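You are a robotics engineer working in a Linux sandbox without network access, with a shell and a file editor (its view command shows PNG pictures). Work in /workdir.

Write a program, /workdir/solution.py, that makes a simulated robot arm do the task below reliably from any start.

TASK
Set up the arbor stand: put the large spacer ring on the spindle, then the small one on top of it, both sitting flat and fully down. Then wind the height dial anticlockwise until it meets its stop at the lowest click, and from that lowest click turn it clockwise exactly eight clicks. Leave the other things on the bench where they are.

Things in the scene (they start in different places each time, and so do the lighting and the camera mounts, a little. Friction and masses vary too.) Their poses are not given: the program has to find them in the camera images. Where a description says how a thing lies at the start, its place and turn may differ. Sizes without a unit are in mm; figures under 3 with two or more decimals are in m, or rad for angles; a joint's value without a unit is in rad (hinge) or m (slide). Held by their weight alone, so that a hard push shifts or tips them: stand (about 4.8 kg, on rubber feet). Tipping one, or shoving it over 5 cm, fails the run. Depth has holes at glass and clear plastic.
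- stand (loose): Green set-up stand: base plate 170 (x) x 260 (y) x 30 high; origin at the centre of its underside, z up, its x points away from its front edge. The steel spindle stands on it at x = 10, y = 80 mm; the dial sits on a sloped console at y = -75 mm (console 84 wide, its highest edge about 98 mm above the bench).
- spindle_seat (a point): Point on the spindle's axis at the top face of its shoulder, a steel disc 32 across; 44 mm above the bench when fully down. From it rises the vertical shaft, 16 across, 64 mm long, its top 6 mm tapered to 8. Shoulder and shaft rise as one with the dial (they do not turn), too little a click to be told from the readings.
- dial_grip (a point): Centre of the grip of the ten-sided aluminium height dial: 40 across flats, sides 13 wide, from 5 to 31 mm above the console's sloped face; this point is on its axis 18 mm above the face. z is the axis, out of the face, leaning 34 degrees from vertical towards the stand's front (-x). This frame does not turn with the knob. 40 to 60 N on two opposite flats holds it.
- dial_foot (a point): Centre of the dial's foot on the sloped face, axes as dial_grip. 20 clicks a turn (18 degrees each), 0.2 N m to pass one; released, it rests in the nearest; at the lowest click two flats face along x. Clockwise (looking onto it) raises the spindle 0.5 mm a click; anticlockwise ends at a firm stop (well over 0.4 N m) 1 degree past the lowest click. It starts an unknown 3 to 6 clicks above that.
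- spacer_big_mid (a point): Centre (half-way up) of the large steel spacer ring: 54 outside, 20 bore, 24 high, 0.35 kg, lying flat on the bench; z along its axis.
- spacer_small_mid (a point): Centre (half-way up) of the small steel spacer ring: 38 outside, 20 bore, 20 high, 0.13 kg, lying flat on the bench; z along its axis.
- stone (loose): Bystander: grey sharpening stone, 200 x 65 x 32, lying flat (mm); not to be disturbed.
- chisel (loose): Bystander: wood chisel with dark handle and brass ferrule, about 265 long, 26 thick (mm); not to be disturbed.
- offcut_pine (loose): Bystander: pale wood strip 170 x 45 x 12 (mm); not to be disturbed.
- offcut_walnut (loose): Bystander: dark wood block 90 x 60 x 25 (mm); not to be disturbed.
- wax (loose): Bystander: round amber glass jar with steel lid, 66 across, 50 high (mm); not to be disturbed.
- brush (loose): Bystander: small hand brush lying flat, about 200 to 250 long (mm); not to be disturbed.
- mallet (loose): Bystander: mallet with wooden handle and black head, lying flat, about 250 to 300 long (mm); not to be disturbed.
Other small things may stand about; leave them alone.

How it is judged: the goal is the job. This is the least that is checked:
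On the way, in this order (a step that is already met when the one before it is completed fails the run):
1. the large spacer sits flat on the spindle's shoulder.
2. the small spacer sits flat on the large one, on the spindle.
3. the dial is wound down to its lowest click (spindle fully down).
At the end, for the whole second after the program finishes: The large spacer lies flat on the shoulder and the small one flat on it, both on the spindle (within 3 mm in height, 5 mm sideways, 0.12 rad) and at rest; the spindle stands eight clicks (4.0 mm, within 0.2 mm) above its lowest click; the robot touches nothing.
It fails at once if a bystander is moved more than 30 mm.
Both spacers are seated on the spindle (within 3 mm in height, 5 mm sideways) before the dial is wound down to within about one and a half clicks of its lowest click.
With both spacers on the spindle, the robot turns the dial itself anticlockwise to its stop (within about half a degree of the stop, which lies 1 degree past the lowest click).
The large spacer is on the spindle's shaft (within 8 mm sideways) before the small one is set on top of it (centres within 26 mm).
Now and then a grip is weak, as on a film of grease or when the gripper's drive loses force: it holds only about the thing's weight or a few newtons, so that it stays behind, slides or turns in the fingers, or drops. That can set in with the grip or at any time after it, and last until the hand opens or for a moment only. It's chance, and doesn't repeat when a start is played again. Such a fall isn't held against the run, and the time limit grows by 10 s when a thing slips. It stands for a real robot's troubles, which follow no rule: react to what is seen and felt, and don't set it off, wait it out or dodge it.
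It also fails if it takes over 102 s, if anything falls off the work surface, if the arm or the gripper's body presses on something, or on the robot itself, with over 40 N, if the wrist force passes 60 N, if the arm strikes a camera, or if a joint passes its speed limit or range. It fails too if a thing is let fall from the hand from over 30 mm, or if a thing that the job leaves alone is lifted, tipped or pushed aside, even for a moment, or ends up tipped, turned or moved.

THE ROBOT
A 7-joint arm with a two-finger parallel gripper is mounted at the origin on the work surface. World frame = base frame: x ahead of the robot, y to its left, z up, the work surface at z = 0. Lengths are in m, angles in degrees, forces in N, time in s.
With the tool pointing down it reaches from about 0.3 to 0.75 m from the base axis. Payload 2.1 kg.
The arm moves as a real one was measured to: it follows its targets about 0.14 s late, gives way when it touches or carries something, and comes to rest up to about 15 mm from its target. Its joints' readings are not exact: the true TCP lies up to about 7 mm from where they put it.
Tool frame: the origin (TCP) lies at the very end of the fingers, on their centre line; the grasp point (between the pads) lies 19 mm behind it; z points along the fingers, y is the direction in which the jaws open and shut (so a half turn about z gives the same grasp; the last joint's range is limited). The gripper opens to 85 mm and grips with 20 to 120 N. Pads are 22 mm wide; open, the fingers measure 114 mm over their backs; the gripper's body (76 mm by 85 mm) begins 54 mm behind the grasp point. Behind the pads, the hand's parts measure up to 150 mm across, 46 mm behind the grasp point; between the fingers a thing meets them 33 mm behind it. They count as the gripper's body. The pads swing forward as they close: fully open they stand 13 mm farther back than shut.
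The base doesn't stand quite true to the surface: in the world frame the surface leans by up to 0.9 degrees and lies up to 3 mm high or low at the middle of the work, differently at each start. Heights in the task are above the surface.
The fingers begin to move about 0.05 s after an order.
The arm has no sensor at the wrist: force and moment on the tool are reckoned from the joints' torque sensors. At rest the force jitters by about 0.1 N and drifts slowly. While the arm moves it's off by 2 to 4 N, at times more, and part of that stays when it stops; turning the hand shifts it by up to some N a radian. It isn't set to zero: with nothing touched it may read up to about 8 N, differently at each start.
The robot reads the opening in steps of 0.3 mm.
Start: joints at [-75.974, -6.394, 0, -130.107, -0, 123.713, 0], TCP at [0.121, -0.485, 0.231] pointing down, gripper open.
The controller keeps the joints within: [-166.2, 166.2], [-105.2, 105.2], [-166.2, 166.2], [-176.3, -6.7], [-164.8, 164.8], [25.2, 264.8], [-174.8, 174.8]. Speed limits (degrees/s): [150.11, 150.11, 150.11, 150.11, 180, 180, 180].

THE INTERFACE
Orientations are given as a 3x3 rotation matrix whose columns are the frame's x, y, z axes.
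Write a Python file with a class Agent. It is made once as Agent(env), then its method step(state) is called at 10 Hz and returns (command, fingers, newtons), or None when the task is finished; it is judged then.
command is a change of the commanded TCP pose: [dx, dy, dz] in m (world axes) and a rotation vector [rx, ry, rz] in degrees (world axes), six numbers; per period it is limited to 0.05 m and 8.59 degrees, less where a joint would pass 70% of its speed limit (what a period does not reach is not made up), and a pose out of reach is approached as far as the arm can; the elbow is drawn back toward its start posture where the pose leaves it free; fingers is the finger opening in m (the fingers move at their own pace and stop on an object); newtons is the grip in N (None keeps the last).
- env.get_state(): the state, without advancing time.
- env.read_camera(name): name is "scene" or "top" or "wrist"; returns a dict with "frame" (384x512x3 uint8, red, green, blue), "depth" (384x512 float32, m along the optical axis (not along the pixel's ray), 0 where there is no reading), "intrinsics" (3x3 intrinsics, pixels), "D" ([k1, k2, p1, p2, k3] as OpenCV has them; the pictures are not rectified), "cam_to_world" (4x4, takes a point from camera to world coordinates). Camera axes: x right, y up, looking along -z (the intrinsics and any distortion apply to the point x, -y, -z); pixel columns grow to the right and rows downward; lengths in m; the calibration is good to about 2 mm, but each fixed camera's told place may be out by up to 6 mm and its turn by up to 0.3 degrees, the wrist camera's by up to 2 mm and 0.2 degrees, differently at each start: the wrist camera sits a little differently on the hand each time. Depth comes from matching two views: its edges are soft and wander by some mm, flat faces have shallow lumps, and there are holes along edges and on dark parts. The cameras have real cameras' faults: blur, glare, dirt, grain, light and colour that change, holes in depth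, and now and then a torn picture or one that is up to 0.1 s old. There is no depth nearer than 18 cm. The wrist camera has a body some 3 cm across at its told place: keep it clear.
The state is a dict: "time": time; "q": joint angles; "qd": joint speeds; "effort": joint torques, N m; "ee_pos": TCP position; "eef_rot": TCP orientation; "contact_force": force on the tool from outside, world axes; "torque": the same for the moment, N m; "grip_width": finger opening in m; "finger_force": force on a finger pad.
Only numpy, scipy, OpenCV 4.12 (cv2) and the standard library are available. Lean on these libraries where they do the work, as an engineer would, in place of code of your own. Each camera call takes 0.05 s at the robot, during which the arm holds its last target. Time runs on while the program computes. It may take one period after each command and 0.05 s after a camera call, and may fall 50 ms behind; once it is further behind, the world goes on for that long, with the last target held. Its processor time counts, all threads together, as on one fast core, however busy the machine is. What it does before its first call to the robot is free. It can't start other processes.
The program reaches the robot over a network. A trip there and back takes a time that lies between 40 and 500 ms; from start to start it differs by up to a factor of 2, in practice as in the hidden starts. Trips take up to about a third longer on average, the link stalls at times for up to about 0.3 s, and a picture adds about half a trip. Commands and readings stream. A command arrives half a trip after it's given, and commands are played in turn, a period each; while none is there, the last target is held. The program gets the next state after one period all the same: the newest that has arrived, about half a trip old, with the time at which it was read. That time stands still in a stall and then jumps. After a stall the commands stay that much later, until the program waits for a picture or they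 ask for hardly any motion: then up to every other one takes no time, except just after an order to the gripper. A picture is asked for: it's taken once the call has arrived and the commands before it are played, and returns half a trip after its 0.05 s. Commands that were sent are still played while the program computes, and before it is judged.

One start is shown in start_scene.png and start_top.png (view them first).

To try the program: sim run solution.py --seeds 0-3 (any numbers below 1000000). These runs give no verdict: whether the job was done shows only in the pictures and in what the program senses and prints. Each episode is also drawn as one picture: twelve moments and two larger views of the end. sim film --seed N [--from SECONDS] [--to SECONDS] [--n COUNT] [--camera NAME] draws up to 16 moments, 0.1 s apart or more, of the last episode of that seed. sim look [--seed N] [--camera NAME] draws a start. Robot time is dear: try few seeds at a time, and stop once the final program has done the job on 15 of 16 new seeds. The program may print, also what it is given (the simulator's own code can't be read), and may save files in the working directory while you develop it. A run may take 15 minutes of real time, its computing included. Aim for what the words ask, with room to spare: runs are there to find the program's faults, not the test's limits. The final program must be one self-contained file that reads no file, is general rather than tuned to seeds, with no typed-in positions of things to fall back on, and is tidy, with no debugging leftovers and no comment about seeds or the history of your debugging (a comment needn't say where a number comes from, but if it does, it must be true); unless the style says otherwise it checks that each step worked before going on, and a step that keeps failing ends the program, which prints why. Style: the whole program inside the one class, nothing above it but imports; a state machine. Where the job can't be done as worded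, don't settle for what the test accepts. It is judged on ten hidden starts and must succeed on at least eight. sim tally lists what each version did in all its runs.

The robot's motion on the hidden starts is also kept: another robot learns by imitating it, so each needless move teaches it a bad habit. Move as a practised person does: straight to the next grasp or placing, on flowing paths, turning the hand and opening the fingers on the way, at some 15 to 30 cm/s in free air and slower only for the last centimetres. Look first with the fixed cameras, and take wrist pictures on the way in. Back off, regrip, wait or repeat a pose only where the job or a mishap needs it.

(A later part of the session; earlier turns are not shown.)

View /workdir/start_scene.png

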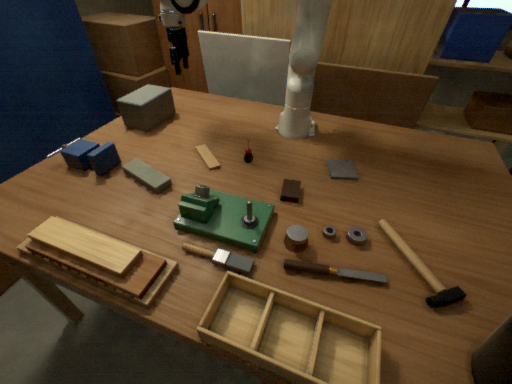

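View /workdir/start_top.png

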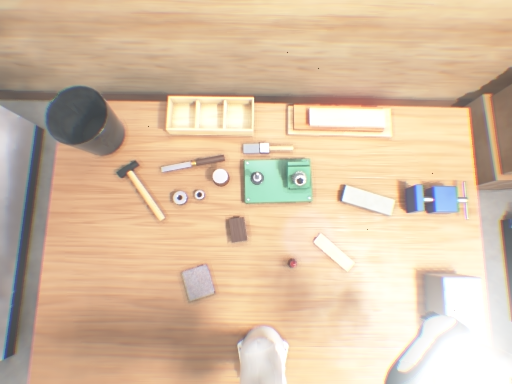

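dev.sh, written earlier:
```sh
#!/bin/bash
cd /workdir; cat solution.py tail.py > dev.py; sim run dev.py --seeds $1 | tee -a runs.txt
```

```bash
cd /workdir && cat -n solution.py | sed -n 1,480p
```

```bash
cd /workdir && cat -n solution.py | sed -n 481,1000p
```

```bash
cd /workdir && cat dev.sh tail.py summ.py; ls; sim tally
```

```text
     1	from collections import deque
     2	from functools import cache
     3	from itertools import product
     4	from types import SimpleNamespace
     5	
     6	import cv2
     7	import numpy as np
     8	from scipy.optimize import least_squares
     9	from scipy.spatial.transform import Rotation
    10	
    11	
    12	class Agent:
    13	    """Stacks both spacers on the spindle, then sets the height dial to eight clicks.
    14	
    15	    A state machine: each state is a generator method that yields once per control
    16	    period and returns the name of the next state (None ends the program).
    17	
    18	        survey -> reach_ring -> grip_ring -> carry_ring -> thread_ring   (once per ring)
    19	               -> reach_dial -> grip_dial -> wind_down -> wind_up -> withdraw
    20	
    21	    Mishaps lead through search_below, search_bench, lay_ring and regrip_dial.
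    22	    The states move a reference pose, and step() turns that into commands.
    23	    Lengths are in m, angles in degrees; heights are above the bench.
    24	    """
    25	
    26	    PERIOD = 0.1
    27	    UP = np.array([0.0, 0.0, 1.0])
    28	    HAND_DOWN = Rotation.from_euler("x", 180, degrees=True)
    29	
    30	    # The stand, in its own frame.
    31	    PLATE_SIZE = (0.170, 0.260)
    32	    PLATE_TOP = 0.030
    33	    SPINDLE = np.array([0.010, 0.080, 0.0])
    34	    SEAT = 0.046                    # the shoulder's height with the dial 3 to 6 clicks up
    35	    SHAFT_TOP = SEAT + 0.064
    36	    BORE_RADIUS = 0.010
    37	    DIAL_FOOT = np.array([0.0, -0.075, 0.073])
    38	    DIAL_LEAN = Rotation.from_euler("y", -34, degrees=True)
    39	    DIAL_TOP = 0.031
    40	    DIAL_WIDTH = 0.040
    41	    CLICK = 18.0
    42	    FLAT = 36.0
    43	    CLICKS_WANTED = 8
    44	
    45	    # How the hand works.
    46	    FREE_SPEED = 0.28
    47	    SLOW_SPEED = 0.04
    48	    ACCELERATION = 0.6
    49	    TURN_SPEED = 60.0
    50	    WIND_SPEED = 50.0
    51	    RING_GRIP = 45.0
    52	    DIAL_GRIP = 60.0
    53	    FINGER_GAP = 0.010              # on each side of a ring when the hand is open
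    54	    DIAL_OPENING = 0.076
    55	    RING_GRIP_HEIGHT = 0.005        # TCP above the ring's underside
    56	    DIAL_GRIP_HEIGHT = 0.009        # TCP above the console's face
    57	    RING_VIEW_HEIGHT = 0.085
    58	    SPINDLE_VIEW_HEIGHT = 0.150
    59	    DIAL_VIEW_HEIGHT = 0.095
    60	    TRAVEL_HEIGHT = 0.165
    61	    STOP_TORQUE = 0.75              # N m more than plain winding takes
    62	    STOP_OVERTRAVEL = 2.7           # of the hand past the lowest click: 1 degree, and the pads' give
    63	    MAX_TRIES = 4
    64	
    65	    def __init__(self, env):
    66	        self.env = env
    67	        self.rings = [
    68	            SimpleNamespace(name="large", radius=0.027, height=0.024, seat=self.SEAT, seen_seated=False),
    69	            SimpleNamespace(name="small", radius=0.019, height=0.020, seat=self.SEAT + 0.024, seen_seated=False),
    70	        ]
    71	        self.seated = 0             # how many rings are on the spindle
    72	        self.ref_spin = 0.0
    73	        self.fewest_clicks = 3      # the dial is at least this far above its lowest click
    74	        self.ruled_out = []         # places where the fixed cameras wrongly saw a ring
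    75	        self.failures = {}
    76	        self.ray_tables = {}
    77	        self.task = None
    78	        self.opening, self.newtons = 0.085, self.RING_GRIP
    79	        self.trim = np.zeros(6)     # added to the reference: position, rotation vector (rad)
    80	        self.trimming = False
    81	        self.last_error = 0.0
    82	        self.trail = deque(maxlen=8)
    83	        self.readings = deque(maxlen=2)
    84	
    85	    # ------------------------------------------------------------------ state machine
    86	
    87	    def step(self, state):
    88	        self.read(state)
    89	        if self.task is None:
    90	            self.ref_pos = self.sent_pos = self.pos
    91	            self.ref_rot = self.sent_rot = self.rot
    92	            self.task = self.survey()
    93	        while True:
    94	            try:
    95	                next(self.task)
    96	                return self.command(), self.opening, self.newtons
    97	            except StopIteration as finished:
    98	                if finished.value is None:
    99	                    return None
   100	                self.trimming = False
   101	                self.task = getattr(self, finished.value)()
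   102	
   103	    def report(self, text):
   104	        print(f"{self.state['time']:5.1f} s  {text}")
   105	
   106	    def give_up(self, reason):
   107	        self.report(f"GIVING UP: {reason}")
   108	
   109	    def retry(self, next_state, reason):
   110	        """The name of the state that mends a failed step, or None if it keeps failing."""
   111	        self.failures[reason] = self.failures.get(reason, 0) + 1
   112	        if self.failures[reason] > self.MAX_TRIES:
   113	            return self.give_up(f"{reason}, again and again")
   114	        self.report(f"{reason} -> {next_state}")
   115	        return next_state
   116	
   117	    @property
   118	    def ring(self):
   119	        """The ring that is to go on next."""
   120	        return self.rings[self.seated]
   121	
   122	    # ------------------------------------------------------------------ states: the rings
   123	
   124	    def survey(self):
   125	        """Find the stand and the rings with the fixed cameras."""
   126	        mount = np.array(self.env.read_camera("wrist")["cam_to_world"])
   127	        self.tcp_in_camera = mount[:3, :3].T @ (self.pos - mount[:3, 3])
   128	        self.hand_in_camera = Rotation.from_matrix(mount[:3, :3]).inv() * self.rot
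   129	        for _ in range(self.MAX_TRIES):
   130	            views = [self.look("top"), self.look("scene")]
   131	            if any(map(self.find_stand, views)) and self.find_rings(views):
   132	                for ring in self.rings:
   133	                    ring.home, ring.home_yaw = ring.base, self.clear_yaw(ring)
   134	                return "reach_ring"
   135	            yield
   136	        return self.give_up("cannot see the stand and both rings")
   137	
   138	    def reach_ring(self):
   139	        """Go above the ring and measure its place with the wrist camera."""
   140	        ring = self.ring
   141	        self.yaw = self.clear_yaw(ring)
   142	        yield from self.travel(self.route_to(ring.base + self.UP * self.RING_VIEW_HEIGHT),
   143	                               self.upright(self.yaw, self.UP), opening=self.opening_for(ring))
   144	        at_home = ring.base is ring.home
   145	        if (yield from self.see(lambda view: self.locate_ring(view, ring, reach=0.03), tries=2)):
   146	            if at_home:
   147	                # Most of the height correction is the fixed camera's error, so it applies to the rest too.
   148	                rise = self.UP * (ring.base - ring.home)[2]
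   149	                ring.home = ring.base
   150	                if ring is self.rings[0]:
   151	                    self.spindle, self.dial_foot = self.spindle + rise, self.dial_foot + rise
   152	                    self.rings[1].home = self.rings[1].base = self.rings[1].base + rise
   153	            return "grip_ring"
   154	        self.ruled_out.append(ring.base[:2])
   155	        self.last_seen = ring.base
   156	        return self.retry("search_below", f"the {ring.name} ring is not where it was seen")
   157	
   158	    def grip_ring(self):
   159	        """Go down round the ring and grip it across its diameter."""
   160	        ring = self.ring
   161	        yield from self.take(ring, ring.base + ring.axis * self.RING_GRIP_HEIGHT, ring.axis)
   162	        if not self.holds(ring):
   163	            return self.lost(ring)
   164	        self.held_at = self.rot.inv().apply(ring.base - self.pos) * [1, 0, 1]
   165	        self.held_tilt = 0.0
   166	        return "carry_ring"
   167	
   168	    def carry_ring(self):
   169	        """Bring the ring to just short of the spindle, where it doesn't hide it, and look at both."""
   170	        ring = self.ring
   171	        self.yaw = np.clip(self.yaw, 0, 45)
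   172	        hand = self.upright(self.yaw, self.stand_up)
   173	        side = np.copysign(0.04, hand.inv().apply(self.ref_pos - self.spindle)[1])
   174	        above = self.spindle + self.stand_up * self.SPINDLE_VIEW_HEIGHT + hand.apply([0.008, side, 0])
   175	        lift = np.r_[self.ref_pos[:2], above[2] - 0.01]
   176	        yield from self.travel([lift, above], hand, blend=0.08, abort=lambda: not self.holds(ring))
   177	        if not self.holds(ring):
   178	            return self.lost(ring)
   179	        view = yield from self.see(lambda view: self.locate_spindle(view) and all(
   180	            self.is_seated(view, below) for below in self.rings[:self.seated]))
   181	        if not view:
   182	            return self.give_up(f"the spindle is not seen ready for the {ring.name} ring")
   183	        self.locate_in_hand(view, ring)
   184	        return "thread_ring"
   185	
   186	    def thread_ring(self):
   187	        """Lower the ring down the shaft until it is felt to rest, and let go."""
   188	        ring, up = self.ring, self.stand_up
   189	        hand = self.upright(self.yaw, up) * Rotation.from_euler("y", -self.held_tilt, degrees=True)
   190	        seat = self.spindle + up * ring.seat - hand.apply(self.held_at)
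   191	        shaft = self.SHAFT_TOP - ring.seat
   192	        free_force = self.force
   193	
   194	        def push():
   195	            return (self.force - free_force) @ up
   196	
   197	        def upset():
   198	            return not self.holds(ring) or push() > 10
   199	
   200	        self.trimming = True
   201	        yield from self.travel([seat + up * (shaft + 0.03), seat + up * (shaft + 0.006)], hand,
   202	                               speed=0.15, blend=0.02, abort=upset)
   203	        yield from self.settle(0.0035, along=up, abort=upset)
   204	        self.trimming = False
   205	        if not upset():
   206	            free_force = self.force
   207	        for _ in range(60):
   208	            gap = (self.pos - seat) @ up
   209	            if upset() or (gap < 0.006 and push() > 4) or gap < -0.004:
   210	                break
   211	            speed = np.interp((self.ref_pos - seat) @ up, [0.002, 0.018, shaft - 0.014, shaft - 0.006],
   212	                              [0.018, 0.08, 0.08, 0.05])
   213	            self.ref_pos = self.ref_pos - up * speed * self.PERIOD * self.fresh
   214	            yield
   215	        if not self.holds(ring):
   216	            return self.lost(ring)
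   217	        if gap > 0.015:
   218	            return self.retry("carry_ring", f"the {ring.name} ring caught on the spindle")
   219	        self.report(f"{ring.name} ring set down, {gap * 1000:+.1f} mm from the height expected")
   220	        yield from self.release(self.opening_for(ring))
   221	        return self.ring_done()
   222	
   223	    def search_below(self):
   224	        """Look down on where the ring was lost: it may even have fallen onto the spindle."""
   225	        ring = self.ring
   226	        yield from self.release(self.opening_for(ring))
   227	        hand = self.upright(self.yaw, self.UP)
   228	        above = np.r_[self.last_seen[:2], self.TRAVEL_HEIGHT] + hand.apply([0.02, 0, 0])
   229	        yield from self.travel([np.r_[self.ref_pos[:2], above[2]], above], hand, blend=0.03)
   230	        ring.base = self.last_seen
   231	        for _ in range(2):
   232	            view = yield from self.still_view()
   233	            if self.is_seated(view, ring):
   234	                return self.ring_done()
   235	            if self.locate_ring(view, ring, reach=0.2):
   236	                ring.neighbours = np.vstack([self.neighbours(view, ring), self.neighbours(self.overview, ring)])
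   237	                return "reach_ring"
   238	            if self.locate_on_edge(view, ring, reach=0.2):
   239	                return self.retry("lay_ring", f"the {ring.name} ring stands on its edge")
   240	        return self.retry("search_bench", f"the {ring.name} ring is not below the hand")
   241	
   242	    def search_bench(self):
   243	        """Swing the arm out of the fixed cameras' way and search the whole bench."""
   244	        aside = Rotation.from_euler("z", -35, degrees=True).apply(self.spindle * [1, 1, 0])
   245	        yield from self.travel([aside * 0.45 / np.linalg.norm(aside) + self.UP * 0.25], self.ref_rot)
   246	        yield from self.slow_down()
   247	        if self.find_rings([self.look("top"), self.look("scene")]):
   248	            return "reach_ring"
   249	        return self.give_up(f"the {self.ring.name} ring is not to be seen lying flat")
   250	
   251	    def lay_ring(self):
   252	        """Pick up a ring that stands on its edge, and tip it over where it lay at first."""
   253	        ring = self.ring
   254	        depth = 0.008               # of the TCP beyond the ring's centre
   255	        grasp = ring.base + self.UP * (ring.radius - depth)
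   256	        yield from self.travel(self.route_to(grasp + self.UP * 0.09), self.upright(self.yaw, self.UP))
   257	        yield from self.take(ring, grasp, self.UP)
   258	        self.yaw = ring.home_yaw
   259	        lean = np.radians(38)
   260	        hand = self.upright(self.yaw, self.UP) * Rotation.from_euler("y", -lean)
   261	        height = ring.radius * np.cos(lean) + ring.height / 2 * np.sin(lean) + 0.004
   262	        centre = ring.home + self.upright(self.yaw, self.UP).apply([-0.015, 0, -height])
   263	        place = centre + hand.apply([0, 0, depth])
   264	        yield from self.travel(self.route_to(place + self.UP * 0.07), hand, abort=lambda: not self.holds(ring))
   265	        if not self.holds(ring):
   266	            return self.lost(ring)
   267	        yield from self.lower_to(place, hand)
   268	        yield from self.release(self.opening_for(ring))
   269	        ring.base = ring.home
   270	        ring.neighbours = self.neighbours(self.overview, ring)
   271	        return "reach_ring"
   272	
   273	    def take(self, ring, grasp, up):
   274	        yield from self.lower_to(grasp, self.upright(self.yaw, up))
   275	        yield from self.grip(self.RING_GRIP, 2 * ring.radius)
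   276	
   277	    def lost(self, ring):
   278	        reason = f"the {ring.name} ring slipped from the fingers"
   279	        self.last_seen = self.pos
   280	        if np.linalg.norm((self.pos - ring.base)[:2]) < 0.015:
   281	            self.opening = self.opening_for(ring)
   282	            return self.retry("reach_ring", reason)
   283	        return self.retry("search_below", reason)
   284	
   285	    def ring_done(self):
   286	        self.seated += 1
   287	        return "reach_ring" if self.seated < len(self.rings) else "reach_dial"
   288	
   289	    # ------------------------------------------------------------------ states: the dial
   290	    # "Spin" is the hand's anticlockwise turn about the dial's axis. The jaws meet two flats
   291	    # at spins of 18 (mod 36) on even clicks, the lowest included, and at 0 (mod 36) on odd ones.
   292	
   293	    def reach_dial(self):
   294	        """Go in front of the dial; check the stack and measure the dial on the way in."""
   295	        ahead = self.dial_rot.apply([1, 0, 0])
   296	        skew = np.degrees(np.arctan2(np.cross(self.dial_foot, ahead)[2], self.dial_foot[:2] @ ahead[:2]))
   297	        hand = self.on_dial(np.clip(-4 * skew, -self.FLAT, 0))
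   298	        above = self.dial_foot + self.dial_rot.apply([0, 0.025, self.DIAL_VIEW_HEIGHT])
   299	        lift = np.r_[self.ref_pos[:2], max(above[2], self.ref_pos[2])]
   300	        yield from self.travel([lift, above], hand, blend=0.03, turn_speed=45, opening=self.DIAL_OPENING)
   301	        view = yield from self.see(self.locate_dial)
   302	        if not view:
   303	            return self.give_up("cannot see the dial")
   304	        if not self.is_seated(view, self.rings[-1]):
   305	            self.seated -= 1
   306	            self.last_seen = self.spindle
   307	            return self.retry("search_below", "the small ring is not seen on the large one")
   308	        self.flats, _ = self.see_flats(view)
   309	        return "grip_dial"
   310	
   311	    def grip_dial(self):
   312	        """Grip two flats, with room in the last joint for all the winding."""
   313	        grasp = self.dial_point(self.DIAL_GRIP_HEIGHT)
   314	        distance = np.linalg.norm(grasp - self.ref_pos)
   315	        *_, forearm_joint, wrist_joint, last_joint = self.state["q"]
   316	        if distance > 0.05 and abs(forearm_joint) > 30:
   317	            # With the wrist nearly straight the forearm rolls on the way in, and the last joint turns back.
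   318	            rolled = np.copysign(np.interp(wrist_joint, [160, 182], [60, 118]), forearm_joint)
   319	            last_joint -= rolled - forearm_joint
   320	        lowest_joint = self.CLICK * max(self.fewest_clicks, 2) - 87
   321	        wanted = self.spin() + last_joint - np.clip(last_joint, lowest_joint, lowest_joint + 84)
   322	        self.ref_spin = self.flats + self.FLAT * round((wanted - self.flats) / self.FLAT)
   323	        self.trimming = True
   324	        if distance > 0.05:
   325	            yield from self.travel([self.dial_point(0.055), grasp], self.on_dial(self.ref_spin), creep=0.012)
   326	        else:
   327	            yield from self.wind(self.ref_spin, start=self.spin())
   328	        yield from self.settle(0.004)
   329	        yield from self.grip(self.DIAL_GRIP, self.DIAL_WIDTH)
   330	        self.gripped = self.state
   331	        # The pads give a little: flats read about 38.5 mm and corners 39.3 mm.
   332	        if not 0.035 < self.state["grip_width"] < 0.0391:
   333	            yield from self.release(self.DIAL_WIDTH + self.FINGER_GAP)
   334	            self.flats += self.CLICK
   335	            return self.retry("grip_dial", "the fingers missed the dial's flats")
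   336	        return "wind_down"
   337	
   338	    def wind_down(self):
   339	        """Wind anticlockwise, easing off wherever the lowest click can be, until the stop is felt."""
   340	        start = self.ref_spin
   341	        first = start + self.CLICK * self.fewest_clicks
   342	        self.lowest = self.CLICK + self.FLAT * np.ceil((first - self.CLICK - 1) / self.FLAT)
   343	        self.fewest_clicks = 0
   344	        winding = deque([self.twist()], maxlen=6)
   345	        while self.state["q"][6] - (self.lowest - self.spin()) > -180:
   346	            for _ in self.wind(self.lowest + 6, creep=self.lowest + 20):
   347	                beyond = self.spin() - self.lowest
   348	                resistance = self.twist() - np.median(winding)
   349	                if self.dial_slips():
   350	                    return self.retry("regrip_dial", "the dial slipped in the fingers")
   351	                if resistance > self.STOP_TORQUE and abs(beyond) < 8 and self.speed() < 0.012:
   352	                    self.report(f"stop felt after {(self.lowest - start) / self.CLICK:.0f} clicks"
   353	                                f" ({resistance:.2f} N m) {beyond:.1f}")
   354	                    self.lowest += (beyond - self.STOP_OVERTRAVEL) / 2
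   355	                    return "wind_up"
   356	                if resistance > 1.6 * self.STOP_TORQUE and beyond < -8:
   357	                    return self.retry("regrip_dial", "the dial resisted between its possible stops")
   358	                if beyond > (4.5 if resistance < self.STOP_TORQUE / 2 else 8):
   359	                    break
   360	                if self.fresh and beyond < -3:
   361	                    winding.append(self.twist())
   362	                self.give_way()
   363	                yield
   364	            self.lowest += self.FLAT
   365	        return self.retry("regrip_dial", "the last joint ran out before the stop was felt")
   366	
   367	    def wind_up(self):
   368	        """Turn eight clicks clockwise, by the hand's measured turn. A slip loses the count."""
   369	        goal = self.lowest - self.CLICK * self.CLICKS_WANTED
   370	        for _ in self.wind(goal - 1.5, creep=goal - 12):
   371	            if self.dial_slips():
   372	                self.fewest_clicks = max(0, int((self.lowest - self.spin()) // self.CLICK) - 2)
   373	                return self.retry("regrip_dial", "the dial slipped in the fingers")
   374	            if self.spin() < goal + 2.5:
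   375	                break
   376	            self.give_way()
   377	            yield
   378	        self.fewest_clicks = self.CLICKS_WANTED - 2
   379	        if abs(self.spin() - goal) > 5:
   380	            return self.retry("regrip_dial", "the hand did not reach the eighth click")
   381	        self.report(f"turned {(self.lowest - self.spin()) / self.CLICK:.1f} clicks clockwise")
   382	        yield from self.release(self.DIAL_OPENING)
   383	        return "withdraw"
   384	
   385	    def regrip_dial(self):
   386	        """Let go and see how the dial has come to rest, in order to start again from the stop."""
   387	        yield from self.release(self.DIAL_WIDTH + 2 * self.FINGER_GAP)
   388	        self.flats, _ = self.see_flats((yield from self.still_view()))
   389	        return "grip_dial"
   390	
   391	    def withdraw(self):
   392	        """Back off, and check that the dial rests on an even click."""
   393	        yield from self.travel([self.dial_point(0.075)], self.ref_rot, speed=0.15)
   394	        view = yield from self.see(self.locate_dial, tries=2)
   395	        self.flats, clear = self.see_flats(view) if view else (self.CLICK, False)
   396	        if clear and self.flats != self.CLICK:
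   397	            return self.retry("grip_dial", "the dial rests on an odd click")
   398	        self.report("done" if clear else "done (the last picture of the dial was unclear)")
   399	        return None
   400	
   401	    # ------------------------------------------------------------------ the arm
   402	
   403	    def read(self, state):
   404	        self.fresh = not self.readings or state["time"] > self.readings[-1]["time"]
   405	        if self.fresh:
   406	            self.readings.append(state)
   407	        self.state = state
   408	        self.pos = np.array(state["ee_pos"])
   409	        self.rot = Rotation.from_matrix(state["eef_rot"])
   410	        self.force = np.array(state["contact_force"])
   411	
   412	    def command(self):
   413	        """The change of commanded pose that follows the reference.
   414	
   415	        On final approaches a PI trim cancels the error that joint friction and load leave.
   416	        """
   417	        self.trail.append((self.ref_pos, self.ref_rot))
   418	        if not self.trimming:
   419	            self.last_error = 0.0
   420	        elif self.fresh:
   421	            limit = np.repeat([0.010, 0.02], 3)
   422	            error = np.clip(self.path_error(), -limit, limit)
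   423	            self.trim += 0.5 * (error - self.last_error) + 0.11 * error
   424	            self.last_error = error
   425	        pos = self.ref_pos + self.trim[:3]
   426	        rot = Rotation.from_rotvec(self.trim[3:]) * self.ref_rot
   427	        change = np.r_[pos - self.sent_pos, (rot * self.sent_rot.inv()).as_rotvec(degrees=True)]
   428	        self.sent_pos, self.sent_rot = pos, rot
   429	        return change
   430	
   431	    def path_error(self):
   432	        """From the hand to the nearest pose of the recent path, so that mere lag doesn't count."""
   433	        scale = np.repeat([1.0, 0.2], 3)
   434	        path = scale * [np.r_[pos - self.pos, (rot * self.rot.inv()).as_rotvec()]
   435	                        for pos, rot in list(self.trail)[:-2]]
   436	        start, leg = path[:-1], np.diff(path, axis=0)
   437	        share = np.clip(-(start * leg).sum(1) / ((leg * leg).sum(1) + 1e-12), 0, 1)
   438	        nearest = start + share[:, None] * leg
   439	        return nearest[np.argmin(np.linalg.norm(nearest, axis=1))] / scale
   440	
   441	    def speed(self):
   442	        """The hand's measured speed, a turn counting as motion 0.1 m from its axis."""
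   443	        old, new = self.readings[0], self.readings[-1]
   444	        moved = np.linalg.norm(np.subtract(new["ee_pos"], old["ee_pos"]))
   445	        turned = (self.rot * Rotation.from_matrix(old["eef_rot"]).inv()).magnitude()
   446	        return (moved + 0.1 * turned) / max(new["time"] - old["time"], 1e-3)
   447	
   448	    def upright(self, yaw, up):
   449	        """The hand's orientation when it points against `up`."""
   450	        lean = Rotation.from_rotvec(np.cross(self.UP, up))
   451	        return lean * Rotation.from_euler("z", yaw, degrees=True) * self.HAND_DOWN
   452	
   453	    def route_to(self, goal):
   454	        """Waypoints up out of the work, round the robot's base and down to `goal`."""
   455	        start = self.ref_pos
   456	        away = start[:2] - goal[:2]
   457	        distance = np.linalg.norm(away)
   458	        if distance < 0.03:
   459	            return [goal]
   460	        points = []
   461	        if start[2] < self.TRAVEL_HEIGHT - 0.02:
   462	            points.append(np.r_[start[:2], self.TRAVEL_HEIGHT])
   463	        if distance > 0.6:
   464	            middle = (start + goal)[:2] / 2
   465	            points.append(np.r_[middle * max(1, 0.45 / np.linalg.norm(middle)), self.TRAVEL_HEIGHT + 0.035])
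   466	        near = goal[:2] + away * min(0.04 / distance, 0.3)
   467	        return points + [np.r_[near, max(goal[2], self.TRAVEL_HEIGHT - 0.025)], goal]
   468	
   469	    @staticmethod
   470	    def rounded(points, blend):
   471	        """Points a millimetre apart along a polyline with rounded corners, and their arc lengths."""
   472	        corners = [points[0]]
   473	        for point in points[1:]:
   474	            if np.linalg.norm(point - corners[-1]) > 1e-4:
   475	                corners.append(point)
   476	        u = np.linspace(0, 1, 200)[:, None]
   477	        curve = [corners[0]]
   478	        for i in range(1, len(corners) - 1):
   479	            ends = []
   480	            for j in (i - 1, i + 1):
```

```text
   481	                leg = corners[j] - corners[i]
   482	                most = 0.95 if j in (0, len(corners) - 1) else 0.5
   483	                ends.append(corners[i] + leg * min(most, blend / np.linalg.norm(leg)))
   484	            curve.extend((1 - u) ** 2 * ends[0] + 2 * u * (1 - u) * corners[i] + u ** 2 * ends[1])
   485	        curve = np.array(curve + [points[-1]])
   486	        arc = np.r_[0, np.cumsum(np.linalg.norm(np.diff(curve, axis=0), axis=1) + 1e-8)]
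   487	        even = np.linspace(0, arc[-1], int(arc[-1] / 0.001) + 8)
   488	        return np.column_stack([np.interp(even, arc, c) for c in curve.T]), even
   489	
   490	    def schedule(self, arc, limit, acceleration):
   491	        """Progress at each period, from rest to rest within the speed limits along the way."""
   492	        gain = 2 * acceleration * arc
   493	        square = np.r_[0, limit[1:-1], 0] ** 2
   494	        square = np.minimum.accumulate(square - gain) + gain
   495	        square = np.minimum.accumulate((square + gain)[::-1])[::-1] - gain
   496	        speed = np.sqrt(np.maximum(square, 1e-12))
   497	        time = np.r_[0, np.cumsum(2 * np.diff(arc) / (speed[1:] + speed[:-1]))]
   498	        return np.interp(np.linspace(0, time[-1], int(time[-1] / self.PERIOD) + 2)[1:], time, arc)
   499	
   500	    def travel(self, points, rot, speed=FREE_SPEED, creep=0.0, blend=0.06,
   501	               turn_speed=TURN_SPEED, opening=None, abort=None):
   502	        """Flow through `points`, slowly for the last `creep`, unless `abort` says to stop.
   503	
   504	        The hand turns to `rot`, and the fingers go to `opening`, once clear of the start.
   505	        """
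   506	        path, arc = self.rounded([self.ref_pos] + points, blend)
   507	        start_rot = self.ref_rot
   508	        turn = (rot * start_rot.inv()).as_rotvec()
   509	        turn_from = min(0.05, 0.2 * arc[-1])
   510	        turn_until = max(arc[-1] - 1.5 * creep, 0.7 * arc[-1])
   511	        u = np.clip((arc - turn_from) / (turn_until - turn_from), 0, 1)
   512	        turned = u * u * (3 - 2 * u)
   513	        turn_rate = np.degrees(np.linalg.norm(turn)) * np.gradient(turned, arc)
   514	        bend = np.linalg.norm(np.gradient(np.gradient(path, arc, axis=0), arc, axis=0), axis=1)
   515	        limit = np.min([np.where(arc > arc[-1] - creep, self.SLOW_SPEED, speed),
   516	                        turn_speed / (turn_rate + 1e-9),
   517	                        np.sqrt(1.5 * self.ACCELERATION / (bend + 1e-9))], axis=0)
   518	        for s in self.schedule(arc, limit, self.ACCELERATION):
   519	            if abort and abort():
   520	                return
   521	            if opening is not None and s > min(0.08, arc[-1] / 2):
   522	                self.opening = opening
   523	            if not self.trimming and s > 0.03:
   524	                self.trim *= 0.8
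   525	            self.ref_pos = np.array([np.interp(s, arc, c) for c in path.T])
   526	            self.ref_rot = Rotation.from_rotvec(turn * np.interp(s, arc, turned)) * start_rot
   527	            yield
   528	
   529	    def lower_to(self, goal, hand):
   530	        """Come straight down to `goal`, and no farther than where something is in the way."""
   531	        free_force = self.force
   532	
   533	        def blocked():
   534	            return (self.force - free_force)[2] > 12
   535	
   536	        self.trimming = True
   537	        yield from self.travel([goal + self.UP * 0.05, goal], hand, creep=0.012, abort=blocked)
   538	        yield from self.settle(0.0035, abort=blocked)
   539	        if blocked():
   540	            self.ref_pos = self.pos
   541	
   542	    def slow_down(self):
   543	        """Wait until the arm, which runs late, has nearly stopped."""
   544	        for _ in range(12):
   545	            yield
   546	            if self.fresh and self.speed() < 0.05:
   547	                return
   548	
   549	    def settle(self, tolerance, along=None, abort=None):
   550	        """Wait for the hand to arrive; error in the direction `along` is not counted."""
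   551	        for _ in range(25):
   552	            error = self.ref_pos - self.pos
   553	            if along is not None:
   554	                error = np.cross(error, along)
   555	            if np.linalg.norm(error) < tolerance or (abort and abort()):
   556	                return
   557	            yield
   558	
   559	    # ------------------------------------------------------------------ the fingers
   560	
   561	    def opening_for(self, ring):
   562	        return 2 * (ring.radius + self.FINGER_GAP)
   563	
   564	    def holds(self, ring):
   565	        """The fingers flex under load, so they read up to some mm less than the ring's width."""
   566	        return -0.007 < self.state["grip_width"] - 2 * ring.radius < 0.003
   567	
   568	    def grip(self, newtons, width):
   569	        """Close on a thing of this width; take it anew if the grip feels weak."""
   570	        self.trimming = False
   571	        for tries_left in (2, 1, 0):
   572	            self.opening, self.newtons = 0.0, newtons
   573	            stopped = 0
   574	            for _ in range(20):
   575	                yield
   576	                old, new = (reading["grip_width"] for reading in self.readings)
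   577	                stopped += self.fresh and abs(new - old) < 0.0005 and new < width + 0.004
   578	                firm = self.state["finger_force"] > 0.6 * newtons
   579	                if stopped >= (1 if firm else 3):
   580	                    break
   581	            if firm or not tries_left or new < width - 0.007:
   582	                return
   583	            self.report("the grip feels weak -> gripping anew")
   584	            yield from self.release(width + self.FINGER_GAP)
   585	
   586	    def release(self, opening):
   587	        """Open the fingers, and wait until they are seen to part."""
   588	        clear = min(self.state["grip_width"] + 0.007, opening - 0.002)
   589	        self.opening = opening
   590	        for _ in range(15):
   591	            if self.state["grip_width"] > clear:
   592	                return
   593	            yield
   594	
   595	    # ------------------------------------------------------------------ the hand on the dial
   596	
   597	    def dial_point(self, height):
   598	        return self.dial_foot + self.dial_rot.apply([0, 0, height])
   599	
   600	    def on_dial(self, spin):
   601	        return self.dial_rot * Rotation.from_euler("z", spin, degrees=True) * self.HAND_DOWN
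   602	
   603	    def spin(self):
   604	        """The measured spin, counted in the same turn as the reference."""
   605	        x, y, _ = (self.dial_rot.inv() * self.rot).apply([1, 0, 0])
   606	        return self.ref_spin + (np.degrees(np.arctan2(y, x)) - self.ref_spin + 180) % 360 - 180
   607	
   608	    def twist(self):
   609	        """The torque with which the dial resists anticlockwise turning."""
   610	        return np.dot(self.state["torque"], self.rot.apply([0, 0, 1]))
   611	
   612	    def wind(self, spin, start=None, creep=None):
   613	        """Turn the hand to `spin`, and from there on very slowly to `creep`."""
   614	        start = self.ref_spin if start is None else start
   615	        arc = np.linspace(0, abs(spin - start) + 1e-6, 100)
   616	        turns = self.schedule(arc, np.full(len(arc), self.WIND_SPEED), 150)
   617	        spins = list(start + np.copysign(turns, spin - start))
   618	        if creep is not None:
   619	            spins += [spin] * 3 + list(np.arange(spin, creep, np.copysign(0.7, creep - spin)))
   620	        for self.ref_spin in spins:
   621	            self.ref_rot = self.on_dial(self.ref_spin)
   622	            yield
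   623	
   624	    def give_way(self):
   625	        """Yield to sideways load, so that turning doesn't shove the stand."""
   626	        load = self.force - self.gripped["contact_force"]
   627	        size = np.linalg.norm(load)
   628	        if self.fresh and size > 9:
   629	            self.trim[:3] += load / size * min(size - 9, 10) * 1e-4
   630	
   631	    def dial_slips(self):
   632	        """Corners passing between the pads force them apart, by more than a slackening grip does."""
   633	        if 0.0375 < self.state["grip_width"] < self.gripped["grip_width"]:
   634	            self.gripped = {**self.gripped, "grip_width": self.state["grip_width"]}
   635	        flex = max(self.DIAL_WIDTH - self.gripped["grip_width"], 0)
   636	        load = min(self.state["finger_force"] / max(self.gripped["finger_force"], 1), 1)
   637	        spread = self.state["grip_width"] - (self.DIAL_WIDTH - flex * load)
   638	        return not -0.002 < spread < 0.0005 + 0.0004 * (1 - load)
   639	
   640	    # ------------------------------------------------------------------ seeing: tools
   641	
   642	    def still_view(self):
   643	        yield from self.slow_down()
   644	        return self.look("wrist")
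   645	
   646	    def see(self, accept, tries=MAX_TRIES):
   647	        """The first wrist picture that `accept` takes, or None."""
   648	        for _ in range(tries):
   649	            view = yield from self.still_view()
   650	            if accept(view):
   651	                return view
   652	        return None
   653	
   654	    def look(self, name):
   655	        """A picture, with each pixel's world point and its height above the bench."""
   656	        shot = self.env.read_camera(name)
   657	        view = SimpleNamespace(
   658	            camera=name, frame=shot["frame"], valid=shot["depth"] > 0, pose=np.array(shot["cam_to_world"]),
   659	            intrinsics=np.array(shot["intrinsics"]), distortion=np.array(shot["D"]))
   660	        if name not in self.ray_tables:
   661	            x, y = cv2.initInverseRectificationMap(
   662	                view.intrinsics, view.distortion, None, np.eye(3), view.valid.shape[::-1], cv2.CV_32FC1)
   663	            self.ray_tables[name] = np.dstack([x, -y, -np.ones_like(x)])
   664	        view.points = cv2.transform(self.ray_tables[name] * shot["depth"][..., None], view.pose[:3])
   665	        sample = view.points[::4, ::4][view.valid[::4, ::4]]
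   666	        sample = sample[(abs(sample[:, 2]) < 0.022) & (np.hypot(sample[:, 0], sample[:, 1]) < 0.85)]
   667	        level = np.median(sample[:, 2]) if len(sample) else 0.0
   668	        view.up, view.level = self.fit_plane(sample, self.UP, level, (0.012, 0.007, 0.004, 0.003))
   669	        view.heights = self.heights_over(view, view.up, view.level)
   670	        return view
   671	
   672	    @staticmethod
   673	    def fit_plane(points, normal, offset, bands):
   674	        """Refine a plane on the points within ever narrower bands of it."""
   675	        for band in bands:
   676	            near = points[abs(points @ normal - offset) < band].astype(float)
   677	            if len(near) < 50:
   678	                break
   679	            fitted = np.linalg.eigh(np.cov(near.T))[1][:, 0]
   680	            normal = fitted * np.sign(fitted @ normal)
   681	            offset = near.mean(0) @ normal
   682	        return normal, offset
   683	
   684	    @staticmethod
   685	    def heights_over(view, normal, offset):
   686	        """Each pixel's height over a plane, with small holes filled in."""
   687	        heights = cv2.transform(view.points, np.r_[normal, -offset][None])
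   688	        known = view.valid.astype(np.float32)
   689	        guess = cv2.blur(heights * known, (5, 5)) / np.maximum(cv2.blur(known, (5, 5)), 1e-3)
   690	        return np.where(view.valid, heights, guess)
   691	
   692	    @staticmethod
   693	    def at_height(view, xy, height):
   694	        """The world point over `xy`, at `height` above the bench in this view."""
   695	        return np.r_[xy, (view.level + height - np.dot(xy, view.up[:2])) / view.up[2]]
   696	
   697	    @staticmethod
   698	    def resample(view, image, centre, rot, reach, cell):
   699	        """The image as it lies on a square round `centre`: columns along rot's x, rows along its y."""
   700	        n = int(reach / cell)
   701	        x, y = rot.apply([[cell, 0, 0], [0, cell, 0]])
   702	        to_camera = view.pose[:3, :3].T * [[1], [-1], [-1]]
   703	        plane = to_camera @ np.column_stack([x, y, centre - n * (x + y) - view.pose[:3, 3]])
   704	        maps = cv2.initUndistortRectifyMap(view.intrinsics, view.distortion, np.linalg.inv(plane),
   705	                                           np.eye(3), (2 * n + 1, 2 * n + 1), cv2.CV_32FC1)
   706	        return cv2.remap(image, *maps, cv2.INTER_LINEAR).astype(np.float32)
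   707	
   708	    @staticmethod
   709	    def square(reach, cell):
   710	        """The x and y, and the distance from the centre, of each cell of such a square."""
   711	        n = int(reach / cell)
   712	        y, x = np.mgrid[-n:n + 1, -n:n + 1].astype(np.float32) * np.float32(cell)
   713	        return x, y, np.hypot(x, y)
   714	
   715	    @staticmethod
   716	    def mean_over(image, mask):
   717	        return cv2.filter2D(image.astype(np.float32), -1, mask.astype(np.float32) / mask.sum())
   718	
   719	    @staticmethod
   720	    def gradients(patch):
   721	        patch = cv2.GaussianBlur(patch, (0, 0), 1.2)
   722	        return cv2.Sobel(patch, -1, 1, 0, scale=1 / 8), cv2.Sobel(patch, -1, 0, 1, scale=1 / 8)
   723	
   724	    def find_disc(self, view, heights, top, centre, rot, reach, radius, bore=0.0):
   725	        """The score (1 is perfect) and centre of the best free-standing disc whose face is at `top`."""
   726	        cell = 0.001 if reach < 0.05 else 0.002
   727	        level = abs(self.resample(view, heights, centre, rot, reach + radius + 0.008, cell) - top) < 0.0035
   728	        *_, r = self.square(radius + 0.008, cell)
   729	        score = (self.mean_over(level, (r >= 1.2 * bore) & (r < radius - 0.001))
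   730	                 - self.mean_over(level, (r > radius + 0.002) & (r < radius + 0.007)))
   731	        if bore:
   732	            score -= 0.5 * self.mean_over(level, r < 0.6 * bore)
   733	        x, y, distance = self.square(reach + radius + 0.008, cell)
   734	        score[distance > reach] = 0
   735	        best = np.unravel_index(np.argmax(score), score.shape)
   736	        peak = (score >= score[best] - 0.03) & (np.hypot(x - x[best], y - y[best]) < 0.005)
   737	        return score[best], centre + rot.apply([x[peak].mean(), y[peak].mean(), 0])
   738	
   739	    # ------------------------------------------------------------------ seeing: fixed cameras
   740	
   741	    def find_stand(self, view):
   742	        """Fit the base plate's outline to the largest raised green patch."""
   743	        red, green, blue = cv2.split(cv2.GaussianBlur(view.frame, (3, 3), 0).astype(np.float32))
   744	        raised = view.valid & (view.heights > 0.012) & (view.heights < 0.13)
   745	        mask = (raised & (green > 1.08 * red) & (green > 0.95 * blue)).astype(np.uint8)
< truncated lines 266-299 >
...rm(places, axis=2) > 0.8
   780	        for place in self.ruled_out:
   781	            barred |= np.linalg.norm(places - place, axis=2) < 0.025
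   782	        self.overview = views[0]
   783	        for ring in self.rings[self.seated:]:
   784	            top, scene = (self.ring_mismatch(heights, colour, ring, cell) for heights, colour in plans)
   785	            # The two cameras may disagree on a place by some 15 mm.
   786	            mismatch = top + cv2.erode(scene, (self.square(0.018, cell)[2] < 0.018).astype(np.uint8))
   787	            mismatch[barred] = np.inf
   788	            best = np.unravel_index(np.argmin(mismatch), mismatch.shape)
   789	            self.dbg = mismatch, places
   790	            if mismatch[best] > 0.8:
   791	                return False
   792	            ring.base = self.at_height(self.overview, places[best], 0.0)
   793	            ring.neighbours = self.neighbours(self.overview, ring)
   794	            barred |= np.linalg.norm(places - places[best], axis=2) < ring.radius + 0.015
   795	        return True
   796	
   797	    def ring_mismatch(self, heights, colour, ring, cell):
   798	        """Low where a grey ring of this size, with a darker bore, stands free on the wood."""
   799	        *_, r = self.square(ring.radius + 0.015, cell)
   800	        face = (r > self.BORE_RADIUS) & (r < ring.radius)
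   801	        disc = r < ring.radius + 0.012
   802	        heights = np.clip(heights, -0.005, 0.05)
   803	        model = cv2.GaussianBlur(face * np.float32(ring.height), (0, 0), 0.0035 / cell) * disc
   804	        squares = self.mean_over(heights ** 2, disc) * disc.sum() - 2 * cv2.filter2D(heights, -1, model)
   805	        red, _, blue = cv2.split(colour)
   806	        warmth = (red - blue) / (red + blue + 20)
   807	        greyness = self.mean_over(warmth, disc & (r > ring.radius + 0.003)) - self.mean_over(warmth, face)
   808	        hollowness = 1 - self.mean_over(blue, r < 0.007) / (self.mean_over(blue, face) + 1)
   809	        return (1 + squares / (model ** 2).sum()
   810	                - 2 * np.clip(greyness, -0.1, 0.12) - 0.5 * np.clip(hollowness, -0.3, 0.3))
   811	
   812	    @staticmethod
   813	    def neighbours(view, ring):
   814	        """Points round a ring that stand higher than its base, relative to that base."""
   815	        # Depth is smeared along the rim of a large hole, such as the fingers make in the wrist picture.
   816	        trusted = view.valid
   817	        if view.camera == "wrist":
   818	            holes = cv2.morphologyEx((~view.valid).astype(np.uint8), cv2.MORPH_OPEN, np.ones((5, 5)))
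   819	            trusted = trusted & (cv2.dilate(holes, np.ones((15, 15))) == 0)
   820	        points = view.points[trusted & (view.heights > 0.009) & (view.heights < 0.13)] - ring.base
   821	        distance = np.hypot(points[:, 0], points[:, 1])
   822	        return points[(distance > ring.radius + 0.008) & (distance < 0.13) & (points[:, 2] > 0.006)]
   823	
   824	    def clear_yaw(self, ring):
   825	        """The hand's yaw that needs least turning while keeping the fingers clear of neighbours."""
   826	        points = ring.neighbours
   827	        easiest = np.degrees(np.arctan2(ring.base[1], ring.base[0])) / 2
   828	        half_x = np.interp(points[:, 2], [0.03, 0.07], [0.014, 0.04])
   829	        half_y = np.interp(points[:, 2], [0.02, 0.06], [self.opening_for(ring) / 2 + 0.015, 0.075])
   830	
   831	        def cost(yaw):
   832	            x, y, _ = abs(Rotation.from_euler("z", -yaw, degrees=True).apply(points)).T
   833	            lack = np.sort(np.r_[np.zeros(3), np.maximum(0.02 - np.maximum(x - half_x, y - half_y), 0)])
   834	            return lack[-3] + 0.02 * np.mean(lack > 0.02) + 5e-5 * abs(yaw - easiest)
   835	
   836	        self.clr = [(round(y), round(1000 * cost(y))) for y in easiest + np.arange(-90, 91, 15)]
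   837	        return min(easiest + np.arange(-90, 91, 5), key=cost)
   838	
   839	    # ------------------------------------------------------------------ seeing: wrist camera
   840	
   841	    def locate_ring(self, view, ring, reach):
   842	        """Find the ring lying flat, on the bench or on a low thing, within `reach` of its last place."""
   843	        rot = Rotation.from_rotvec(np.cross(self.UP, view.up))
   844	        support = ring.base @ view.up - view.level
   845	        supports = np.arange(0, 0.054, 0.003) if reach > 0.05 else [0.0] if support < 0.02 else [0.0, support]
   846	        score, top = max((self.find_disc(view, view.heights, top, self.at_height(view, ring.base[:2], top),
   847	                                         rot, reach, ring.radius, self.BORE_RADIUS)
   848	                          for top in np.add(supports, ring.height)), key=lambda found: found[0])
   849	        self.report(f"ring score {score:.2f} moved {(top - ring.base) * 1000}")
   850	        if score < 0.65:
   851	            return False
   852	        ring.base, ring.axis = top - view.up * ring.height, view.up
   853	        return True
   854	
   855	    def locate_on_edge(self, view, ring, reach):
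   856	        """Find the ring standing on its edge, and the yaw at which the jaws span its diameter."""
   857	        rot = Rotation.from_rotvec(np.cross(self.UP, view.up))
   858	        for support in (0.0, self.PLATE_TOP):
   859	            top = support + 2 * ring.radius - 0.001
   860	            score, crest = self.find_disc(view, view.heights, top, self.at_height(view, ring.base[:2], top),
   861	                                          rot, reach, ring.height / 2 + 0.002)
   862	            centre = crest - view.up * (ring.radius - 0.001)
   863	            points = view.points[view.valid & (view.heights > top - 0.3 * ring.radius)] - centre
   864	            points = points[np.linalg.norm(points, axis=1) < ring.radius + 0.008]
   865	            if score < 0.62 or len(points) < 100:
   866	                continue
   867	            yaws = np.degrees(np.arctan2(centre[1], centre[0])) + np.arange(-90, 90, 2)
   868	            spans = points[:, :2] @ [-np.sin(np.radians(yaws)), np.cos(np.radians(yaws))]
   869	            misfits = np.minimum(abs(np.hypot(spans, points[:, 2:]) - ring.radius), 0.003).mean(0)
   870	            self.report(f"edge {score:.2f} {misfits.min() * 1000:.2f} {misfits.max() * 1000:.2f} {yaws[np.argmin(misfits)]:.0f} {centre * 1000}")
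   871	            if misfits.min() < min(0.0017, 0.78 * misfits.max()):
   872	                ring.base, self.yaw = centre - view.up * ring.radius, yaws[np.argmin(misfits)]
   873	                return True
   874	        return False
   875	
   876	    def locate_in_hand(self, view, ring):
   877	        """Update the held ring's place and tilt from the rims of its top face, as it may have slipped."""
   878	        cell, reach = 0.0005, 0.010
   879	        x, y, r = self.square(ring.radius + 0.002, cell)
   880	        rims = sum(np.exp(-((r - radius) / 0.0005) ** 2) for radius in (0.0104, ring.radius - 0.0013))
   881	        kernels = [rims / rims.sum() * wave(2 * np.arctan2(y, x)) for wave in (np.cos, np.sin)]
   882	        camera = Rotation.from_matrix(view.pose[:3, :3])
   883	        tcp, hand = view.pose[:3, 3] + camera.apply(self.tcp_in_camera), camera * self.hand_in_camera
   884	
   885	        @cache
   886	        def match(slide_steps, tilt_steps):
   887	            tilt = self.held_tilt + 4 * tilt_steps
   888	            rot = Rotation.from_euler("y", tilt, degrees=True)
   889	            top = self.held_at + [0, 0, 0.002 * slide_steps - ring.height]
   890	            dx, dy = self.gradients(self.resample(view, view.frame, tcp + hand.apply(top), hand * rot,
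   891	                                                  ring.radius + 0.002 + reach, cell))
   892	            strength = (dx * dx + dy * dy).sum(2) + 60
   893	            directions = (dx * dx - dy * dy).sum(2) / strength, 2 * (dx * dy).sum(2) / strength
   894	            score = sum(cv2.matchTemplate(image, kernel, cv2.TM_CCORR) for image, kernel in zip(directions, kernels))
   895	            _, best, _, place = cv2.minMaxLoc(score)
   896	            shift = (np.array(place) - len(score) // 2) * cell
   897	            # Size tells distance poorly, so favour a plain slide along the fingers over other changes.
   898	            unlikely = 0.02 * abs(tilt_steps) + 0.004 * slide_steps + 0.03 * np.log1p((shift[0] / 0.0015) ** 2)
   899	            return best - unlikely, top + rot.apply([*shift, ring.height]), tilt
   900	
   901	        def climb(at):
   902	            around = [(at[0] + i, at[1] + j) for i, j in product((0, -1, 1), repeat=2)]
   903	            best = max(((i, j) for i, j in around if 0 <= i <= 9 and abs(j) <= 9), key=lambda at: match(*at)[0])
   904	            return match(*at) if best == at else climb(best)
   905	
   906	        found = climb((0, 0))
   907	        if found[0] < 0.5:
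   908	            found = max([found] + [climb((4, tilt)) for tilt in (-5, 0, 5)], key=lambda fit: fit[0])
   909	        self.report(f"in hand {self.held_at * 1000} -> {found[1] * 1000} tilt {found[2]} score {found[0]:.2f}")
   910	        if found[0] > 0.38:
   911	            _, self.held_at, self.held_tilt = found
   912	
   913	    def plate_in(self, view):
   914	        """The normal and offset of the base plate's top in this view."""
   915	        points = view.points[::3, ::3][view.valid[::3, ::3]]
   916	        middle = (self.spindle + self.dial_foot) / 2
   917	        points = points[np.linalg.norm((points - middle)[:, :2], axis=1) < 0.14]
   918	        return self.fit_plane(points, view.up, view.level + self.PLATE_TOP, (0.005, 0.002, 0.0015))
   919	
   920	    def around_spindle(self, view, reach):
   921	        """Points near the spindle: their feet on the bench, their heights, and the stand's vertical."""
   922	        up, offset = self.plate_in(view)
   923	        points = view.points[view.valid & (view.heights > 0.04)]
   924	        points = points[np.linalg.norm((points - self.spindle)[:, :2], axis=1) < reach]
   925	        heights = points @ up - offset + self.PLATE_TOP
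   926	        return points - np.outer(heights, up), heights, up
   927	
   928	    def locate_spindle(self, view):
   929	        """Fit the shaft's axis to the depth points on its side (soft edges make it 1 mm thinner)."""
   930	        feet, heights, up = self.around_spindle(view, 0.035)
   931	        feet = feet[(heights > self.ring.seat + 0.008) & (heights < self.SHAFT_TOP - 0.006)]
   932	        if len(feet) < 40:
   933	            return False
   934	        middle = np.median(feet, axis=0)
   935	        away = (middle - view.pose[:3, 3])[:2]
   936	        fit = least_squares(lambda axis: np.linalg.norm(feet[:, :2] - axis, axis=1) - 0.007,
   937	                            middle[:2] + 0.005 * away / np.linalg.norm(away), loss="cauchy", f_scale=0.001)
   938	        shift = np.r_[fit.x, middle[2]] - self.spindle
   939	        self.report(f"spindle n {len(feet)} res {np.median(abs(fit.fun)) * 1000:.2f} moved {shift * 1000}")
   940	        if np.median(abs(fit.fun)) > 0.002:
   941	            return False
   942	        self.spindle, self.dial_foot, self.stand_up = self.spindle + shift, self.dial_foot + shift, up
   943	        return True
   944	
   945	    def is_seated(self, view, ring):
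   946	        """Whether the ring's top face is, or has been, seen round the shaft at the height it should have."""
   947	        feet, heights, _ = self.around_spindle(view, ring.radius + 0.01)
   948	        distance = np.linalg.norm((feet - self.spindle)[:, :2], axis=1)
   949	        face = heights[(distance > 0.011) & (distance < ring.radius - 0.002) & (heights > ring.seat + 0.012)]
   950	        errors = face - ring.seat - ring.height
   951	        self.report(f"seated? n {len(face)} {np.mean(abs(errors) < 0.004) if len(face) else 0:.2f}")
   952	        ring.seen_seated |= np.sum(abs(errors) < 0.004) > max(60, len(face) / 2)
   953	        return ring.seen_seated
   954	
   955	    def locate_dial(self, view):
   956	        """Fit the console's face, which also gives the stand's turn, and find the dial's top on it."""
   957	        up, _ = self.plate_in(view)
   958	        axis = self.dial_rot.apply(self.UP)
   959	        points = view.points[view.valid & (view.heights > 0.055)]
   960	        points = points[np.linalg.norm(points - self.dial_point(0.005), axis=1) < 0.05]
   961	        if len(points) < 1000:
   962	            return False
   963	        normal, offset = self.fit_plane(points, axis, np.percentile(points @ axis, 30), (0.005, 0.002, 0.001))
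   964	        if normal @ axis < np.cos(np.radians(6)):
   965	            return False
   966	        across = np.cross(up, normal)
   967	        across *= np.sign(across @ self.dial_rot.apply([0, 1, 0])) / np.linalg.norm(across)
   968	        rot = Rotation.from_matrix(np.column_stack([np.cross(across, normal), across, normal]))
   969	        centre = self.dial_foot + normal * (offset + self.DIAL_TOP - self.dial_foot @ normal)
   970	        score, top = self.find_disc(view, self.heights_over(view, normal, offset), self.DIAL_TOP,
   971	                                    centre, rot, 0.03, self.DIAL_WIDTH / 2 + 0.0005)
   972	        self.report(f"dial score {score:.2f} moved {(top - normal * self.DIAL_TOP - self.dial_foot) * 1000} {(rot * self.dial_rot.inv()).as_rotvec(degrees=True)}")
   973	        if score < 0.7:
   974	            return False
   975	        self.dial_foot, self.dial_rot = top - normal * self.DIAL_TOP, rot
   976	        return True
   977	
   978	    def see_flats(self, view):
   979	        """The spin (0 or one click) that meets two flats, from the dial's outline, and whether that is clear."""
   980	        cell, reach = 0.00025, 0.003
   981	        dx, dy = self.gradients(self.resample(view, view.frame, self.dial_point(self.DIAL_TOP), self.dial_rot,
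   982	                                              0.022 + reach, cell))
   983	        strength = (dx * dx + dy * dy).sum(2) + 10
   984	        x, y, _ = self.square(0.022, cell)
   985	        scores = []
   986	        for spin in (0.0, self.CLICK):
   987	            score = 0
   988	            for angle in np.radians(spin + 90 + self.FLAT * np.arange(5)):
   989	                c, s = np.float32(np.cos(angle)), np.float32(np.sin(angle))
   990	                sides = np.exp(-((abs(x * c + y * s) - self.DIAL_WIDTH / 2) / 0.0004) ** 2) * (abs(y * c - x * s) < 0.006)
   991	                square_on = (((dx * c + dy * s) ** 2).sum(2) / strength) ** 4
   992	                score += cv2.matchTemplate(square_on, sides / sides.sum() / 5, cv2.TM_CCORR)
   993	            scores.append(score.max())
   994	        self.report(f"flats {scores[0]:.2f} {scores[1]:.2f}")
   995	        return self.CLICK * np.argmax(scores), max(scores) > 1.4 * min(scores)
```

```text
#!/bin/bash
cd /workdir; rm -f data/lock*; echo "${2:-[]}" > cases.txt; cat solution.py tail.py > dev.py; sim run dev.py --seeds $1 | tee -a runs.txt


import pickle, os, time
np.set_printoptions(precision=1, suppress=True, linewidth=200)
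Base = Agent
class Env:
    def __init__(s, env, a): s.env, s.a = env, a
    def get_state(s): return s.env.get_state()
    def read_camera(s, n):
        c = s.env.read_camera(n); s.a.pics.append((n, s.a.task.__name__ if s.a.task else '', s.a.state, c, {k: v for k, v in vars(s.a).items() if k in ('seated','spindle','dial_foot','dial_rot','held_at','held_tilt','stand_up')})); return c
class Agent(Base):
    def __init__(s, env):
        s.pics, s.log = [], []
        Base.__init__(s, Env(env, s))
        s.case, s.count = None, 0
        for k, c in enumerate(eval(open('cases.txt').read())):
            try: os.close(os.open('data/lock%d' % k, os.O_CREAT | os.O_EXCL)); s.case = c; break
            except OSError: pass
    def see_flats(s, v):
        f, c = Base.see_flats(s, v)
        if s.case and s.case[0] == 'parity' and s.task.__name__ == 'reach_dial': print('FORCED parity'); f = 18 - f
        return f, c
    def step(s, st):
        try: r = Base.step(s, st)
        except Exception:
            import traceback; print(traceback.format_exc()); r = None
        if r is not None and s.case:
            name, k, n0, n1, w = s.case
            if s.task.__name__ == name and s.seated == k or s.count: s.count += 1
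            if n0 <= s.count < n1:
                if s.count == n0: print('FORCED', s.case, s.pos)
                r = (r[0], w, r[2])
        s.log.append((st, s.task.__name__, s.ref_pos, s.ref_rot.as_matrix(), s.trim.copy(), s.opening, getattr(s,'ref_spin',0), s.spin() if hasattr(s,'dial_rot') else 0))
        if r is None or st['time'] > 100:
            f = 'data/r_%d_%d.pkl' % (time.time() % 100000, os.getpid())
            pickle.dump((s.log, s.pics), open(f, 'wb')); print(f); return None
        return r
    def carry_ring(s):
        if s.case and s.case[0] == 'edge' and s.seated == s.case[1]:
            s.case = None; r = s.ring
            hand = s.upright(-20, s.UP) * Rotation.from_euler('y', -76, degrees=True)
            p = np.r_[.31, .40, r.base[2] + r.radius + .008]
            yield from s.travel(s.route_to(p + s.UP * .07), hand)
            yield from s.lower_to(p - hand.apply(s.held_at - [0, 0, r.height / 2]), hand)
            yield from s.release(s.opening_for(r)); s.trimming = False
            s.last_seen = s.pos; print('FORCED edge')
            return 'search_below'
        return (yield from Base.carry_ring(s))
from v6 import *
import itertools
def grain(a,v):
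    p=a.resample(v,v.frame,a.dial_point(.031),a.dial_rot,.0115,.00025).mean(2)
    x,y,r=a.square(.0115,.00025); m=r<.0105; p=p-cv2.GaussianBlur(p,(0,0),5); p=np.clip(p,-2*p[m].std(),2*p[m].std())*np.clip((.011-r)/.003,0,1)
    sc=[]; fr=np.arange(150,700,25.)
    for n in range(10):
        t=np.radians(90-18*n); u=(x*np.cos(t)+y*np.sin(t))[m]
        sc.append((abs(np.exp(2j*np.pi*np.outer(fr,u))@p[m])**2*fr).sum())
    o=np.argsort(sc); return '%d(%.1f)'%(o[-1],sc[o[-1]]/sc[o[-2]])
for f in sorted(glob.glob('data/r_*'))[int(sys.argv[1]):]:
    log,_=pickle.load(open(f,'rb'))
    out=f[7:-4]+' '
    for k,g in itertools.groupby(log,key=lambda l:l[1]):
        g=list(g); w=[l[0]['finger_force'] for l in g if l[5]==0 and 1<l[0]['finger_force']<30]
        out+='%s %.1f%s '%(k[:2]+k.split('_')[-1][0],len(g)/10,' WEAK%d@%.0f'%(len(w),min(w)) if len(w)>1 else '')
    for a,state,v in load(f[7:]):
        if state in('reach_dial','withdraw') and a.locate_dial(v): out+=' grain '+grain(a,v)
    print(out)
cap.py
cases.txt
coarse.py
coarse2.py
data
dev.py
dev.sh
ex1.py
ex2.py
ex2_tail.py
kin.py
kin2.py
kin3.py
kin4.py
lg.py
o2.py
o3.py
o4.py
off.py
p1.py
p2.py
pics
runs.txt
s2.py
solution.py
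start_scene.png
start_top.png
summ.py
tail.py
util.py
v2.py
v3.py
v4.py
v5.py
v6.py
view.py
version 1, cap.py: 10 runs, on seeds 0-9; peak wrist force 0 N, highest fall 0 mm, largest shift of a thing to be left alone 0 mm
version 2, ex1.py: 2 runs, on seeds 0-1; peak wrist force 2 N, highest fall 0 mm, largest shift of a thing to be left alone 0 mm
version 3, dev.py: 2 runs, on seeds 0-1; peak wrist force 15 N, highest fall 0 mm, largest shift of a thing to be left alone 0 mm
version 4, ex2.py: 5 runs, on seeds 0-4; peak wrist force 2 N, highest fall 0 mm, largest shift of a thing to be left alone 0 mm
version 5, dev.py: 4 runs, on seeds 1-4; peak wrist force 14 N, highest fall 0 mm, largest shift of a thing to be left alone 0 mm
version 6, dev.py: 8 runs, on seeds 5-12; peak wrist force 16 N, highest fall 0 mm, largest shift of a thing to be left alone 0 mm
version 7, dev.py: 8 runs, on seeds 5-7,10-14; peak wrist force 17 N, highest fall 0 mm, largest shift of a thing to be left alone 0 mm
version 8, dev.py: 8 runs, on seeds 15-22; peak wrist force 13 N, highest fall 84 mm, largest shift of a thing to be left alone 0 mm
version 9, dev.py: 5 runs, on seeds 16,23-26; peak wrist force 36 N, highest fall 113 mm, largest shift of a thing to be left alone 6 mm
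version 10, dev.py: 4 runs, on seeds 27-30; peak wrist force 14 N, highest fall 66 mm, largest shift of a thing to be left alone 0 mm
The program as it stands hasn't run.
```

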